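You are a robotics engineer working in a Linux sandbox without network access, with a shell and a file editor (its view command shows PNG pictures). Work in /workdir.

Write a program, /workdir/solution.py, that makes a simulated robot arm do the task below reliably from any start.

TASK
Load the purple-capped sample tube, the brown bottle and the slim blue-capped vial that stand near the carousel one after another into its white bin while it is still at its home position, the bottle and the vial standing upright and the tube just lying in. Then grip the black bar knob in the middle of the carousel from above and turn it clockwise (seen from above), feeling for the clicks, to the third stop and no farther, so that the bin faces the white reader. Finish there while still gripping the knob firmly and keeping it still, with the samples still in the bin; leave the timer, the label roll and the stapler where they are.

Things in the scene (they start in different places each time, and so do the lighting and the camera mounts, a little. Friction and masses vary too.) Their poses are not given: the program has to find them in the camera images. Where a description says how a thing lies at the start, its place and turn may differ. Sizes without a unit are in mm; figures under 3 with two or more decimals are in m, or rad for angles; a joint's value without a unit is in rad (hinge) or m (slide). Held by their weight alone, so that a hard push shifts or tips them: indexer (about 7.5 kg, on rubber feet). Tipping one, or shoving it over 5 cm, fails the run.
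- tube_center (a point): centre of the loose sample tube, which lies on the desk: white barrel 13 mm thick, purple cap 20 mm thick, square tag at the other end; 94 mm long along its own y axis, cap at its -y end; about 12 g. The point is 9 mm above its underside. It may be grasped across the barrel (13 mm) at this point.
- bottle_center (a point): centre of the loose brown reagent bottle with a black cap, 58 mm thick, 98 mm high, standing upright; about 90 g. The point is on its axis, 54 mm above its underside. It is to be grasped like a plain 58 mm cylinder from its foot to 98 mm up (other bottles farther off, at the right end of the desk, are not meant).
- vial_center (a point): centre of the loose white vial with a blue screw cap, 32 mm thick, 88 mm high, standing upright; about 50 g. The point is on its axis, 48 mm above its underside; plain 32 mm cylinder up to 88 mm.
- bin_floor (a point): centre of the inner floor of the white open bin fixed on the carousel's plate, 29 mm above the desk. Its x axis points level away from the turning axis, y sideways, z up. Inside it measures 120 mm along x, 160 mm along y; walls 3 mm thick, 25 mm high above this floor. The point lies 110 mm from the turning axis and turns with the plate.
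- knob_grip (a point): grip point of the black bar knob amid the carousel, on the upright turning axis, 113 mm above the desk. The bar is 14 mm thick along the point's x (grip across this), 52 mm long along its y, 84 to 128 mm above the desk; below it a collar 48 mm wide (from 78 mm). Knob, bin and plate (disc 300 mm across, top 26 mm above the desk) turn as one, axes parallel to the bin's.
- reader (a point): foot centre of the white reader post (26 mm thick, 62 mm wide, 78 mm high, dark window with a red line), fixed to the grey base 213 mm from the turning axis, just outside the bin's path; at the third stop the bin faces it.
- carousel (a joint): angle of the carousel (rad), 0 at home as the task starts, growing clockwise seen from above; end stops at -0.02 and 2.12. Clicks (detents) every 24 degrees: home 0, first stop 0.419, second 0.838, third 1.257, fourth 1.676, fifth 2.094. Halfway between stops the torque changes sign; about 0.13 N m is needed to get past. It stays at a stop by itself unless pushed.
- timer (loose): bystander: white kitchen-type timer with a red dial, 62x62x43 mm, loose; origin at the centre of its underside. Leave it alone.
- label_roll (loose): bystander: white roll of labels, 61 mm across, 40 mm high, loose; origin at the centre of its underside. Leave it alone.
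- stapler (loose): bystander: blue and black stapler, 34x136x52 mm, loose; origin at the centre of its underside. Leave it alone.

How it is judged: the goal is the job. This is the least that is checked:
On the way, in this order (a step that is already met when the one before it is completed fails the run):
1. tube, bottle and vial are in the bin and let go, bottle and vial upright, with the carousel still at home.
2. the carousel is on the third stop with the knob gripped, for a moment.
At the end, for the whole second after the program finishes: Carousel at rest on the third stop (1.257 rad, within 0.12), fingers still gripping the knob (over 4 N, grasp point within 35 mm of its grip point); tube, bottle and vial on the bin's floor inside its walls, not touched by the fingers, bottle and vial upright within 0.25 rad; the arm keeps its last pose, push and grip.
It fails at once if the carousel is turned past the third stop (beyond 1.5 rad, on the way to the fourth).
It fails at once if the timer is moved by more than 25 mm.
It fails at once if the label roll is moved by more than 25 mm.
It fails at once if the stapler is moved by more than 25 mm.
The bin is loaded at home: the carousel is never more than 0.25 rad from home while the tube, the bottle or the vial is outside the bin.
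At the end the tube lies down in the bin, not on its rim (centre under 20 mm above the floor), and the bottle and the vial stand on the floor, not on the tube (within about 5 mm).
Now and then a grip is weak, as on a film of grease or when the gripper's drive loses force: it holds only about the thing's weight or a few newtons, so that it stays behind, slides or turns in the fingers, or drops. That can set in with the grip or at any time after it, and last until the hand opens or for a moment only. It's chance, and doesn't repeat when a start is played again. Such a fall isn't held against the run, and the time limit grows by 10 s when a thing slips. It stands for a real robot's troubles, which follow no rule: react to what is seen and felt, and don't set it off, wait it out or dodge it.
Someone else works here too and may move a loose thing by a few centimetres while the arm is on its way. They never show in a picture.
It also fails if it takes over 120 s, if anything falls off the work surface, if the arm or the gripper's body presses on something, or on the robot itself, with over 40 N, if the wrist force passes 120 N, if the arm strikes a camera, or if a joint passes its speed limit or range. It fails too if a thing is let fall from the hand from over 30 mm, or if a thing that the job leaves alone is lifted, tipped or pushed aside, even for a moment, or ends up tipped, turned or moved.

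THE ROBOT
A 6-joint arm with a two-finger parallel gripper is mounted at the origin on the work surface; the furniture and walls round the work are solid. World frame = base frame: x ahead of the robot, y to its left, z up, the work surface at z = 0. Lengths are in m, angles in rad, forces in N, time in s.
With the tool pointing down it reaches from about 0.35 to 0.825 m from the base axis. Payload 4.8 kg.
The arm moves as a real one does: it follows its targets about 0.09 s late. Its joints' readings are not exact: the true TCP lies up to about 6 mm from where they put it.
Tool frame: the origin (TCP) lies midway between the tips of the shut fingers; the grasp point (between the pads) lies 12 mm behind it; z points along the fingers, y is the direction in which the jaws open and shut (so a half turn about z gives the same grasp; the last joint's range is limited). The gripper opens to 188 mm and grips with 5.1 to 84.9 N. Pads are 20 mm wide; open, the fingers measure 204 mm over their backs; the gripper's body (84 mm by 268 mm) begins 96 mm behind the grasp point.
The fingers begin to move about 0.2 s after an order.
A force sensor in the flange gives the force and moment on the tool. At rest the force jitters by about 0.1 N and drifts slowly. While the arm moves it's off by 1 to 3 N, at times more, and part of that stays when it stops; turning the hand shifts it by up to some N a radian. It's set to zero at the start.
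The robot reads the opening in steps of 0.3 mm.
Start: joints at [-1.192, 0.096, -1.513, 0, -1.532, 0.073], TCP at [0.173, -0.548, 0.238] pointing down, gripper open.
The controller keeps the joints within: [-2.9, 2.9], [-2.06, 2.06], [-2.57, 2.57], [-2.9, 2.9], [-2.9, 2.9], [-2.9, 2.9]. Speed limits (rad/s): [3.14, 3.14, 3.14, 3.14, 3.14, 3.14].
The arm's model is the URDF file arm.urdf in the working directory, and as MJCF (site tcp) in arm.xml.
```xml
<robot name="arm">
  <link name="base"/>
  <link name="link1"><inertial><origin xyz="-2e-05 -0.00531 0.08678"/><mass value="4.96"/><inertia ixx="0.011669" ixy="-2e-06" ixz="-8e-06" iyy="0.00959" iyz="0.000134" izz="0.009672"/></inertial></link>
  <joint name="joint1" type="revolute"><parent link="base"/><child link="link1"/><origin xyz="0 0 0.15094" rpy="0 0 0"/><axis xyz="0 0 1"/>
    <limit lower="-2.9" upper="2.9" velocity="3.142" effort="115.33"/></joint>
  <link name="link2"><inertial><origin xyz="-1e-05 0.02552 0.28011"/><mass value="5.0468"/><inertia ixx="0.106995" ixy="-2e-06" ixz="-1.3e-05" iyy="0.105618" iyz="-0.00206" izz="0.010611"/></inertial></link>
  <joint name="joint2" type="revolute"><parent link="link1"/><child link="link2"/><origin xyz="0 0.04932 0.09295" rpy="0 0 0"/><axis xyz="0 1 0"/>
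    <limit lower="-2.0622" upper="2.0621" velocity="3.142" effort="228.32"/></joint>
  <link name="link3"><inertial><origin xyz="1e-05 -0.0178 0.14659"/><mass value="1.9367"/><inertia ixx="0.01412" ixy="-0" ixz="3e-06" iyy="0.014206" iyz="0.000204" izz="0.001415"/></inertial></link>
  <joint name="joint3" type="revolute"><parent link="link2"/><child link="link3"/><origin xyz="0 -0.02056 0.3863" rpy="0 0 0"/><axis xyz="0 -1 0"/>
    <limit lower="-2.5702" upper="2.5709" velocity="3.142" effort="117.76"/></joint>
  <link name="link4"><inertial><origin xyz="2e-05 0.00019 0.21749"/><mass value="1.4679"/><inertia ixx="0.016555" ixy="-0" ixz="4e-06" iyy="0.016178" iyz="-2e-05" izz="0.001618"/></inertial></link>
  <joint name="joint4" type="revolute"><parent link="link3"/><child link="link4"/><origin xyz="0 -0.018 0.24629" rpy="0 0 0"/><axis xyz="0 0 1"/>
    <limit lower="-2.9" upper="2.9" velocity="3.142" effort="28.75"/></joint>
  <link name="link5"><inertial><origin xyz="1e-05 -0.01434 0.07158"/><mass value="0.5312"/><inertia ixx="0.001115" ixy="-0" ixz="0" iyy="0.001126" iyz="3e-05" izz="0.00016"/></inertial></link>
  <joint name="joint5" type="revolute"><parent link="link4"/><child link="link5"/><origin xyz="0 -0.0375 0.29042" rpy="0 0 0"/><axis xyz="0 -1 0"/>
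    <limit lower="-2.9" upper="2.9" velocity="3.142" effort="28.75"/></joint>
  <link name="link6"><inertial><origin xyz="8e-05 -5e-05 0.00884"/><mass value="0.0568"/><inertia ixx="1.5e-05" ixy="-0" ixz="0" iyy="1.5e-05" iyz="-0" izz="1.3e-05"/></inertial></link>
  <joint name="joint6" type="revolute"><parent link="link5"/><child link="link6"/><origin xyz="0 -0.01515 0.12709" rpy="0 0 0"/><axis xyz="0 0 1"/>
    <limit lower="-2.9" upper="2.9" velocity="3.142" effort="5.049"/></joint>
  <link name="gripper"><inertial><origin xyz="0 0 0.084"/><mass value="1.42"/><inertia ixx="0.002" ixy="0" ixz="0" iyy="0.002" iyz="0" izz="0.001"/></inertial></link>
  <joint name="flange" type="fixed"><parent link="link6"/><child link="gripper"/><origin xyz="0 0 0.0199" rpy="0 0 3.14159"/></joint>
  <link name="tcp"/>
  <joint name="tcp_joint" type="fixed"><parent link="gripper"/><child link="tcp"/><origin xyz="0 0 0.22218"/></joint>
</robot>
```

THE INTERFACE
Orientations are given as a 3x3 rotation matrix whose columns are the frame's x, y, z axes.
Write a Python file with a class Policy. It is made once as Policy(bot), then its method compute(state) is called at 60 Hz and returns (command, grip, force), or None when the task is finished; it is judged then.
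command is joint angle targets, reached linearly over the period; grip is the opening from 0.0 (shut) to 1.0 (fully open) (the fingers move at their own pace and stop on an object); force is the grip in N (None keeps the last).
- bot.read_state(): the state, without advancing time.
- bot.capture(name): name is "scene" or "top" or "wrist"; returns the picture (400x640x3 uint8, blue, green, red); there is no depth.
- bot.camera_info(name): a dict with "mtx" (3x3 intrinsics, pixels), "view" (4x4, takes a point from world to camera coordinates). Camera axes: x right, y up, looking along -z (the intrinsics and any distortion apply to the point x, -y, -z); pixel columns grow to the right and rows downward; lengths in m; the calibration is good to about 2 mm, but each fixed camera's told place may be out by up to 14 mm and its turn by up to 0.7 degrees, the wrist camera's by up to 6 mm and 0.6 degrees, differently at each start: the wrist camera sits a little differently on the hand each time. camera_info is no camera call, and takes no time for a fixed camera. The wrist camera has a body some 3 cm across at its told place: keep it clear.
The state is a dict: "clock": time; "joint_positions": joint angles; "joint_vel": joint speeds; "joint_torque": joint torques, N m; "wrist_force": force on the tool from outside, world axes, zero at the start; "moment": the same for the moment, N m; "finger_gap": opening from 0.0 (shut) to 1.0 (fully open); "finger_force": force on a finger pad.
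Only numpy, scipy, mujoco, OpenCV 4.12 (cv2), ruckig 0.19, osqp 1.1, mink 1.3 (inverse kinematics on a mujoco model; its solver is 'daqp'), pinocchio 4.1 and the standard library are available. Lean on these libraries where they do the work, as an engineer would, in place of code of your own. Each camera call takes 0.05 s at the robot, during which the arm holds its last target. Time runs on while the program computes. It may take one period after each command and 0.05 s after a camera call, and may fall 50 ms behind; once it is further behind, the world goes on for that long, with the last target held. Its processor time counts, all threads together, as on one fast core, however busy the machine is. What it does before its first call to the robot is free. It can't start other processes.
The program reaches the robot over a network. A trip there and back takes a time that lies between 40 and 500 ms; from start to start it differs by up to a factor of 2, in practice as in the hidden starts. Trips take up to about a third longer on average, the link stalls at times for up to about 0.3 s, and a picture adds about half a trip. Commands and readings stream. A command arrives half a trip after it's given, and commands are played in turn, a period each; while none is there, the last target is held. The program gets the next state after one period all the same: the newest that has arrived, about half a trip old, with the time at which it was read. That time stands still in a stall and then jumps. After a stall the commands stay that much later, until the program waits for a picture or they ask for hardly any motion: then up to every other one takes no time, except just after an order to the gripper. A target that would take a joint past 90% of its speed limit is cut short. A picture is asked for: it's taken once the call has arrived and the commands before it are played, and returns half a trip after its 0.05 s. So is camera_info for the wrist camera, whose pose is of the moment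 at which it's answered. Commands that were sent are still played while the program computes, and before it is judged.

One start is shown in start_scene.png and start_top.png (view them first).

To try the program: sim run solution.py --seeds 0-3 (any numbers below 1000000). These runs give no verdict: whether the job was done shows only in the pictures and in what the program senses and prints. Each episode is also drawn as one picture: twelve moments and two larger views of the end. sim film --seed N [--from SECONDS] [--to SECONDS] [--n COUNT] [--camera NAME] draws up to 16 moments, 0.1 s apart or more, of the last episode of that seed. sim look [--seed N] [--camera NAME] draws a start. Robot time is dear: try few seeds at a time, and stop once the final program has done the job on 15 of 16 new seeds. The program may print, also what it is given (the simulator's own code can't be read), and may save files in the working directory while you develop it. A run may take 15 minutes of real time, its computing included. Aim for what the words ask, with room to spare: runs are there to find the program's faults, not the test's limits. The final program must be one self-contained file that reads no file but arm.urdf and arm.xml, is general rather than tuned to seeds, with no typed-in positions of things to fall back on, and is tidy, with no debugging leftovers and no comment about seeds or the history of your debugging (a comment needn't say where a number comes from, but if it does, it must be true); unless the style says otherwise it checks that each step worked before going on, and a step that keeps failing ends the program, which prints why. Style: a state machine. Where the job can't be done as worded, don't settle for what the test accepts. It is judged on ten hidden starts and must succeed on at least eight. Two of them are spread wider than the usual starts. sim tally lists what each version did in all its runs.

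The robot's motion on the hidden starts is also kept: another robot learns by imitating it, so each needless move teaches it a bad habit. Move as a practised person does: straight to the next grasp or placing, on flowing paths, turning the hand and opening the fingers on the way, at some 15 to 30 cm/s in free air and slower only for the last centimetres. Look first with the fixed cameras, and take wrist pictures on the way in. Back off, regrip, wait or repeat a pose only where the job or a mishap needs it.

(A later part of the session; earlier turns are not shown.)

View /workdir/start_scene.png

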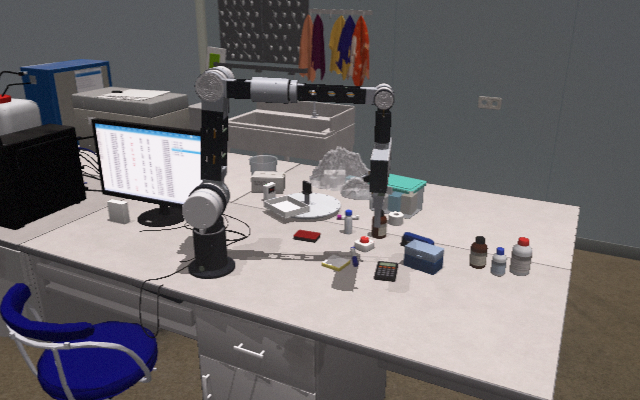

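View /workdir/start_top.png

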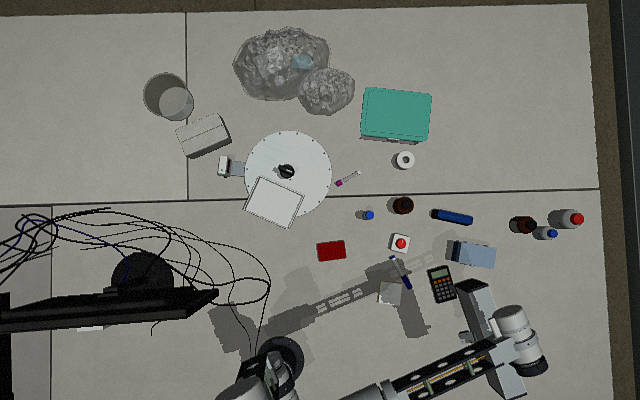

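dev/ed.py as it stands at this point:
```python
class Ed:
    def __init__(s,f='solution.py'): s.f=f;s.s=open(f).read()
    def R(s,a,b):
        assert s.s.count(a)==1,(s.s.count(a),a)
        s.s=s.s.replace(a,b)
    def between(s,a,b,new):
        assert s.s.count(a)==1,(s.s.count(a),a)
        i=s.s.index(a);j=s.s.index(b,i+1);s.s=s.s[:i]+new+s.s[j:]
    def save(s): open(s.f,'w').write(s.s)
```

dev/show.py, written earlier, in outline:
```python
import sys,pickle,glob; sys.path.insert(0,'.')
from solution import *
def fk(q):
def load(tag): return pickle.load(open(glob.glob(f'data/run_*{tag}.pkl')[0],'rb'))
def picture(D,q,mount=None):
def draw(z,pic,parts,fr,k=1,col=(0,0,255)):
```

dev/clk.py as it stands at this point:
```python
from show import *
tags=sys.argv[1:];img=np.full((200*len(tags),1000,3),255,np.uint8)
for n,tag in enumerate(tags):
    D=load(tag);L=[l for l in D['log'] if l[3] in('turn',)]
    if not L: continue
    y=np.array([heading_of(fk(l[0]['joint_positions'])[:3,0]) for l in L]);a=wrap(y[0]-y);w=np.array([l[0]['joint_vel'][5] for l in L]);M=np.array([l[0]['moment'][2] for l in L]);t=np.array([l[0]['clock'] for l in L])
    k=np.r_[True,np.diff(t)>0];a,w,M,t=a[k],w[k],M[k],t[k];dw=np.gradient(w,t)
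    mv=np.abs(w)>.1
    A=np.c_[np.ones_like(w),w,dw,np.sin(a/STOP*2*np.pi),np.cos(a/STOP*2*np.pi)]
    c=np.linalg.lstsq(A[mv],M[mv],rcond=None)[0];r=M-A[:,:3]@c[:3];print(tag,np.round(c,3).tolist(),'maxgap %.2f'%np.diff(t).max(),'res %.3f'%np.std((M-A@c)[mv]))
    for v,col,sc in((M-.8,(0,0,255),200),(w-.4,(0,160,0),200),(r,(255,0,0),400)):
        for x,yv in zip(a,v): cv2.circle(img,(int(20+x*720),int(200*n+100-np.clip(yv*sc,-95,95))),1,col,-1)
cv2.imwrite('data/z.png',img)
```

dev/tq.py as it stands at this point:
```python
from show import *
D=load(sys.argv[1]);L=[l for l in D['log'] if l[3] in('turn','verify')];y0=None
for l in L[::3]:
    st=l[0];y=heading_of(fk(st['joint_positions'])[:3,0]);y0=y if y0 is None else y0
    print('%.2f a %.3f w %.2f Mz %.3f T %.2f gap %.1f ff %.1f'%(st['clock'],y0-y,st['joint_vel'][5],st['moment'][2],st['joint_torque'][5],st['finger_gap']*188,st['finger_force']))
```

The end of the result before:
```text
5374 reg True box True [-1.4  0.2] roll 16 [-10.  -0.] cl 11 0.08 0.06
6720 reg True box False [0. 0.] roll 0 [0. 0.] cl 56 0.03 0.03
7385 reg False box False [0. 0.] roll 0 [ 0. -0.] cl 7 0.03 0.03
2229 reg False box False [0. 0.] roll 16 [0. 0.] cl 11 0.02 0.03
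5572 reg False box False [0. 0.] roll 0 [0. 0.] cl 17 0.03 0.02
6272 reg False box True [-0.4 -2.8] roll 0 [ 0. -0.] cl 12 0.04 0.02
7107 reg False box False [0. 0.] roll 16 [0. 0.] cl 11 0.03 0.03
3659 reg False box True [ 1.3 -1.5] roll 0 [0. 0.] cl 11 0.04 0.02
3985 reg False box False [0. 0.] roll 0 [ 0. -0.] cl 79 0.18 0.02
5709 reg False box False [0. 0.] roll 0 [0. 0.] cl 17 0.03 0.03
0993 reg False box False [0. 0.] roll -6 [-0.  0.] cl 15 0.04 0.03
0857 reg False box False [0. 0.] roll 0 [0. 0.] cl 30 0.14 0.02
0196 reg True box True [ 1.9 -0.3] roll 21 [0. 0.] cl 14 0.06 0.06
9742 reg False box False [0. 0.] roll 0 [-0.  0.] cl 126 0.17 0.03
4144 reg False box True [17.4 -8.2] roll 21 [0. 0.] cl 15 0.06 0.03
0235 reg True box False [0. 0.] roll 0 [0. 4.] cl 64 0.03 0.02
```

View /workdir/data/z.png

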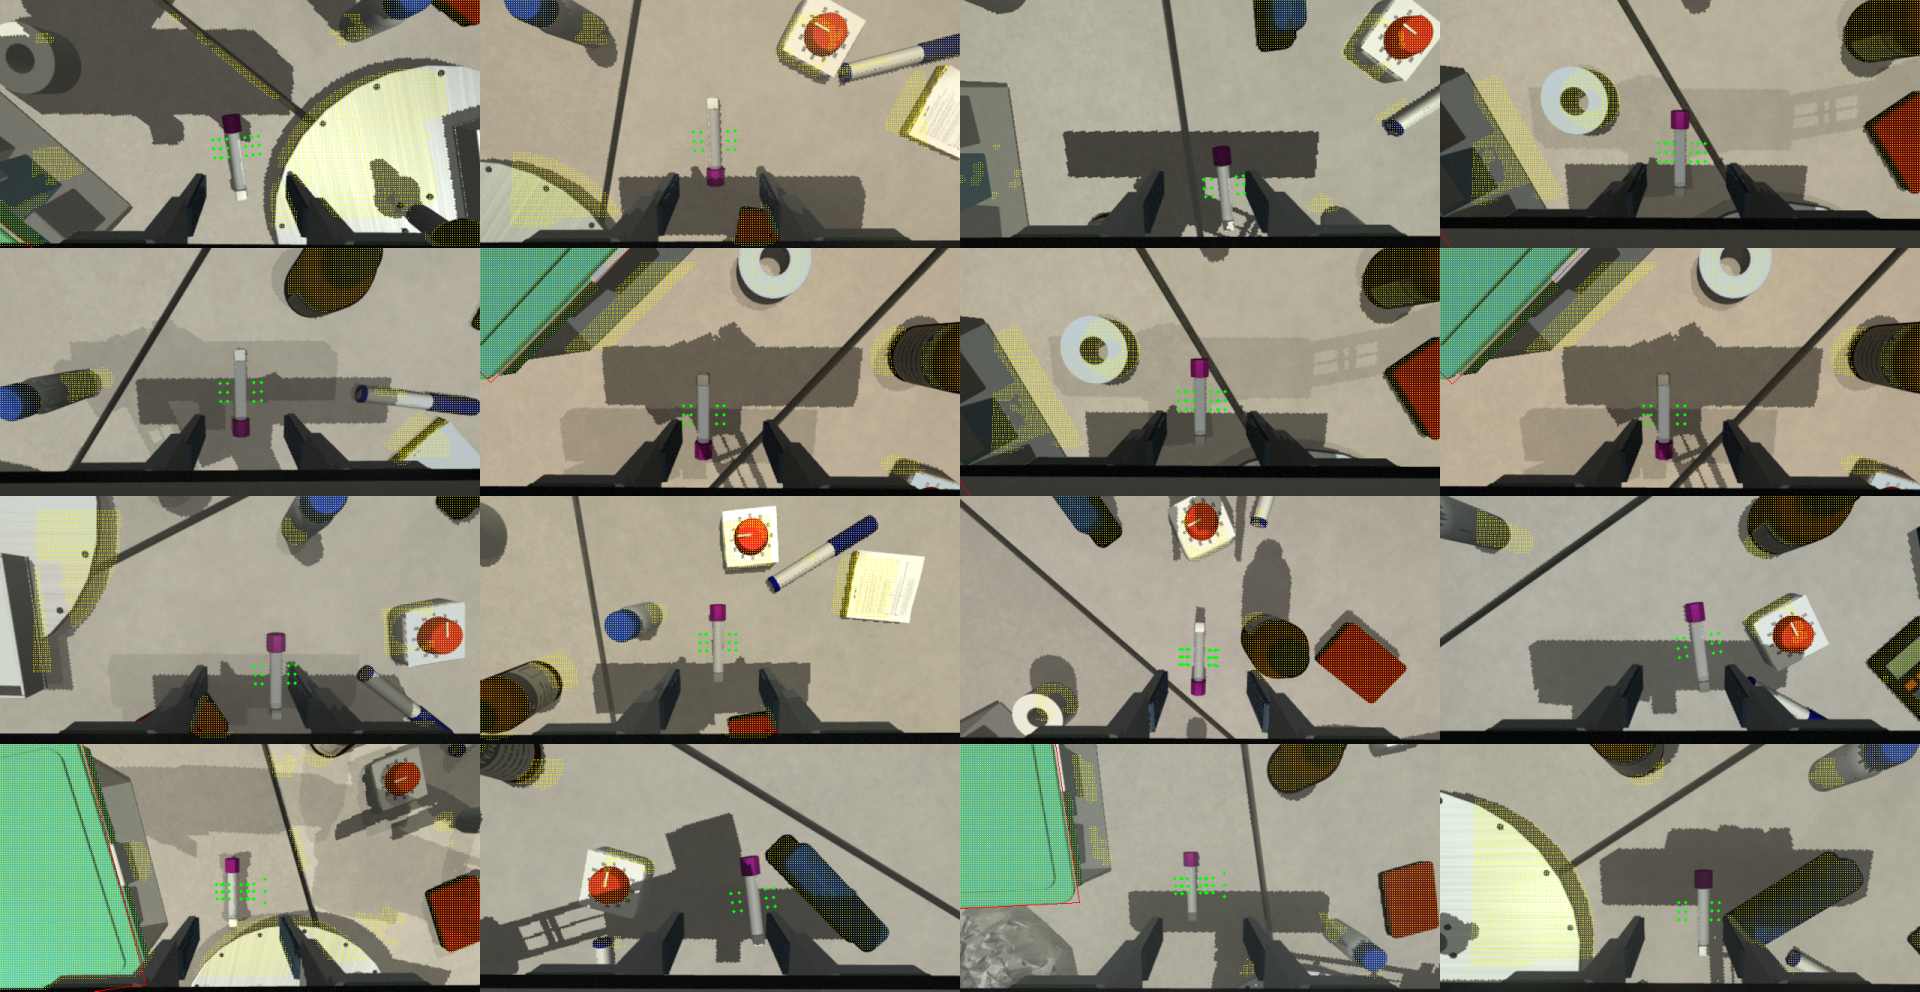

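```bash
cd /workdir && python - <<'E'
import sys; sys.path.insert(0,'dev')
from ed import Ed
e=Ed()
e.R("(tint > 0.06)","(tint > 0.045)")
e.R("cost + crowding(pose)","cost + 2 * crowding(pose)")
e.save()
E
python dev/cl2.py | cut -d' ' -f1,8- | tr -s ' ' | paste - -; cat > dev/clk3.py <<'E'
from show import *
np.set_printoptions(precision=2)
def margins(R,steady):
    times=np.array(list(R));angle,speed,torque=np.array(list(R.values())).T;phase=2*np.pi*angle/STOP;acc=np.gradient(speed,times)
    terms=np.column_stack([np.ones_like(speed),speed,acc,np.sin(phase),np.cos(phase)]);moving=speed>.1
    c=np.linalg.lstsq(terms[moving],torque[moving])[0];det=torque-terms[:,:3]@c[:3];use=moving&((speed>.9*TURN_SPEED) if steady else True)
    def lv(a,b):
        s=det[use&(angle>a*STOP)&(angle<b*STOP)];return np.median(s) if len(s)>(5 if steady else 0) else (np.nan if steady else 0)
    return np.array([lv(k-.85,k-.45)-lv(k-.35,k+.05) for k in(1,2,3)])
for tag in('5572','6272','7107','3985','0857','9742','0235'):
    D=load(tag);L=[l for l in D['log'] if l[3]=='turn'];y0=L[0][2][3]
    R={l[0]['clock']:(wrap(y0-heading_of(fk(l[0]['joint_positions'])[:3,0])),l[0]['joint_vel'][5],l[0]['moment'][2]) for l in L};T=list(R)
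    for st in(0,1):
        M=np.array([margins({t:v for t,v in R.items() if not a<t<a+.45},st) for a in np.arange(T[0],T[-1],.05)]);print(tag,st,margins(R,st),np.nanmin(M,0),end='   ')
    print()
E
python dev/clk3.py
```

```text
5374 0.2] roll 16 [-10. -0.] cl 11 0.05 0.04	6720 roll 0 [0. 0.] cl 56 0.05 0.03
7385 roll 0 [ 0. -0.] cl 7 0.04 0.05	2229 roll 16 [0. 0.] cl 11 0.03 0.04
5572 roll 0 [0. 0.] cl 17 0.05 0.04	6272 roll 0 [ 0. -0.] cl 12 0.07 0.04
7107 roll 16 [0. 0.] cl 11 0.05 0.06	3659 -1.5] roll 0 [0. 0.] cl 11 0.07 0.04
3985 roll 0 [ 0. -0.] cl 79 0.44 0.05	5709 roll 0 [0. 0.] cl 17 0.04 0.04
0993 roll -6 [-0. 0.] cl 15 0.04 0.03	0857 roll 0 [0. 0.] cl 30 0.20 0.03
0196 -0.3] roll 21 [0. 0.] cl 14 0.06 0.04	9742 roll 0 [-0. 0.] cl 126 0.26 0.04
4144 roll 21 [0. 0.] cl 15 0.09 0.06	0235 roll 0 [0. 4.] cl 64 0.05 0.04
5572 0 [0.15 0.16 0.18] [-0.03  0.12  0.08]   5572 1 [0.15 0.2  0.18] [-0.01  0.18  0.16]   
6272 0 [0.16 0.19 0.18] [0.06 0.08 0.1 ]   6272 1 [0.16 0.19 0.18] [0.11 0.14 0.16]   
7107 0 [0.2  0.23 0.2 ] [0.07 0.1  0.06]   7107 1 [0.19  nan 0.2 ] [0.14  nan 0.17]   
3985 0 [0.17 0.13 0.19] [0.06 0.04 0.07]   3985 1 [0.17 0.17 0.18] [0.15 0.13 0.15]   
0857 0 [0.17 0.17 0.18] [0.08 0.04 0.08]   0857 1 [0.17 0.17 0.17] [0.15 0.13 0.13]   
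9742 0 [0.19 0.18 0.19] [0.09 0.08 0.08]   9742 1 [0.19 0.18 0.2 ] [0.14 0.15 0.18]   
0235 0 [0.09 0.12 0.07] [ 0.04 -0.    0.01]   0235 1 [0.08 0.07 0.05] [0.05 0.06 0.01]   
/workdir/dev/clk3.py:14: RuntimeWarning: All-NaN slice encountered
  M=np.array([margins({t:v for t,v in R.items() if not a<t<a+.45},st) for a in np.arange(T[0],T[-1],.05)]);print(tag,st,margins(R,st),np.nanmin(M,0),end='   ')
```

```bash
cd /workdir && python dev/clk.py 0235 9742 0857; python dev/tq.py 0235 | awk 'NR%3==0' 
```

View /workdir/data/z.png

```text
0235 [0.056, 2.072, -0.024, 0.038, -0.051] maxgap 0.19 res 0.042
9742 [0.071, 2.162, -0.066, 0.092, -0.059] maxgap 0.12 res 0.014
0857 [0.116, 1.914, -0.059, 0.095, -0.054] maxgap 0.15 res 0.024
34.66 a 0.000 w 0.00 Mz -0.008 T -0.06 gap 13.6 ff 75.0
34.78 a 0.000 w -0.00 Mz -0.021 T -0.13 gap 13.6 ff 75.0
34.86 a 0.000 w 0.00 Mz -0.001 T -0.24 gap 13.6 ff 75.0
35.08 a 0.008 w 0.13 Mz 0.198 T 0.43 gap 13.6 ff 75.0
35.25 a 0.047 w 0.33 Mz 0.697 T 1.03 gap 13.6 ff 75.3
35.40 a 0.097 w 0.35 Mz 0.860 T 1.24 gap 13.6 ff 75.4
35.56 a 0.156 w 0.39 Mz 0.907 T 1.32 gap 13.6 ff 75.4
35.67 a 0.202 w 0.40 Mz 0.913 T 1.23 gap 13.6 ff 75.4
35.83 a 0.266 w 0.40 Mz 0.892 T 1.31 gap 13.6 ff 75.4
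35.98 a 0.323 w 0.40 Mz 0.841 T 1.15 gap 13.6 ff 75.3
36.13 a 0.387 w 0.37 Mz 0.789 T 1.10 gap 13.6 ff 75.2
36.27 a 0.437 w 0.39 Mz 0.847 T 1.15 gap 13.6 ff 75.3
36.45 a 0.510 w 0.39 Mz 0.856 T 1.21 gap 13.6 ff 75.3
36.58 a 0.554 w 0.36 Mz 0.914 T 1.27 gap 13.6 ff 75.3
36.74 a 0.618 w 0.41 Mz 0.990 T 1.23 gap 13.6 ff 75.4
36.90 a 0.672 w 0.21 Mz 0.566 T 0.84 gap 13.6 ff 75.1
37.02 a 0.705 w 0.35 Mz 0.704 T 0.98 gap 13.6 ff 75.2
37.19 a 0.772 w 0.40 Mz 0.800 T 1.10 gap 13.6 ff 75.3
37.34 a 0.832 w 0.40 Mz 0.819 T 1.16 gap 13.6 ff 75.3
37.46 a 0.878 w 0.39 Mz 0.855 T 1.24 gap 13.6 ff 75.3
37.65 a 0.952 w 0.40 Mz 0.966 T 1.30 gap 13.6 ff 75.4
37.78 a 1.007 w 0.39 Mz 0.868 T 1.12 gap 13.6 ff 75.3
37.93 a 1.064 w 0.40 Mz 0.966 T 1.30 gap 13.6 ff 75.4
38.08 a 1.121 w 0.40 Mz 0.938 T 1.23 gap 13.6 ff 75.4
38.22 a 1.177 w 0.38 Mz 0.839 T 1.29 gap 13.6 ff 75.4
38.22 a 1.177 w 0.38 Mz 0.839 T 1.29 gap 13.6 ff 75.4
38.48 a 1.250 w 0.15 Mz 0.359 T 0.52 gap 13.6 ff 75.1
```

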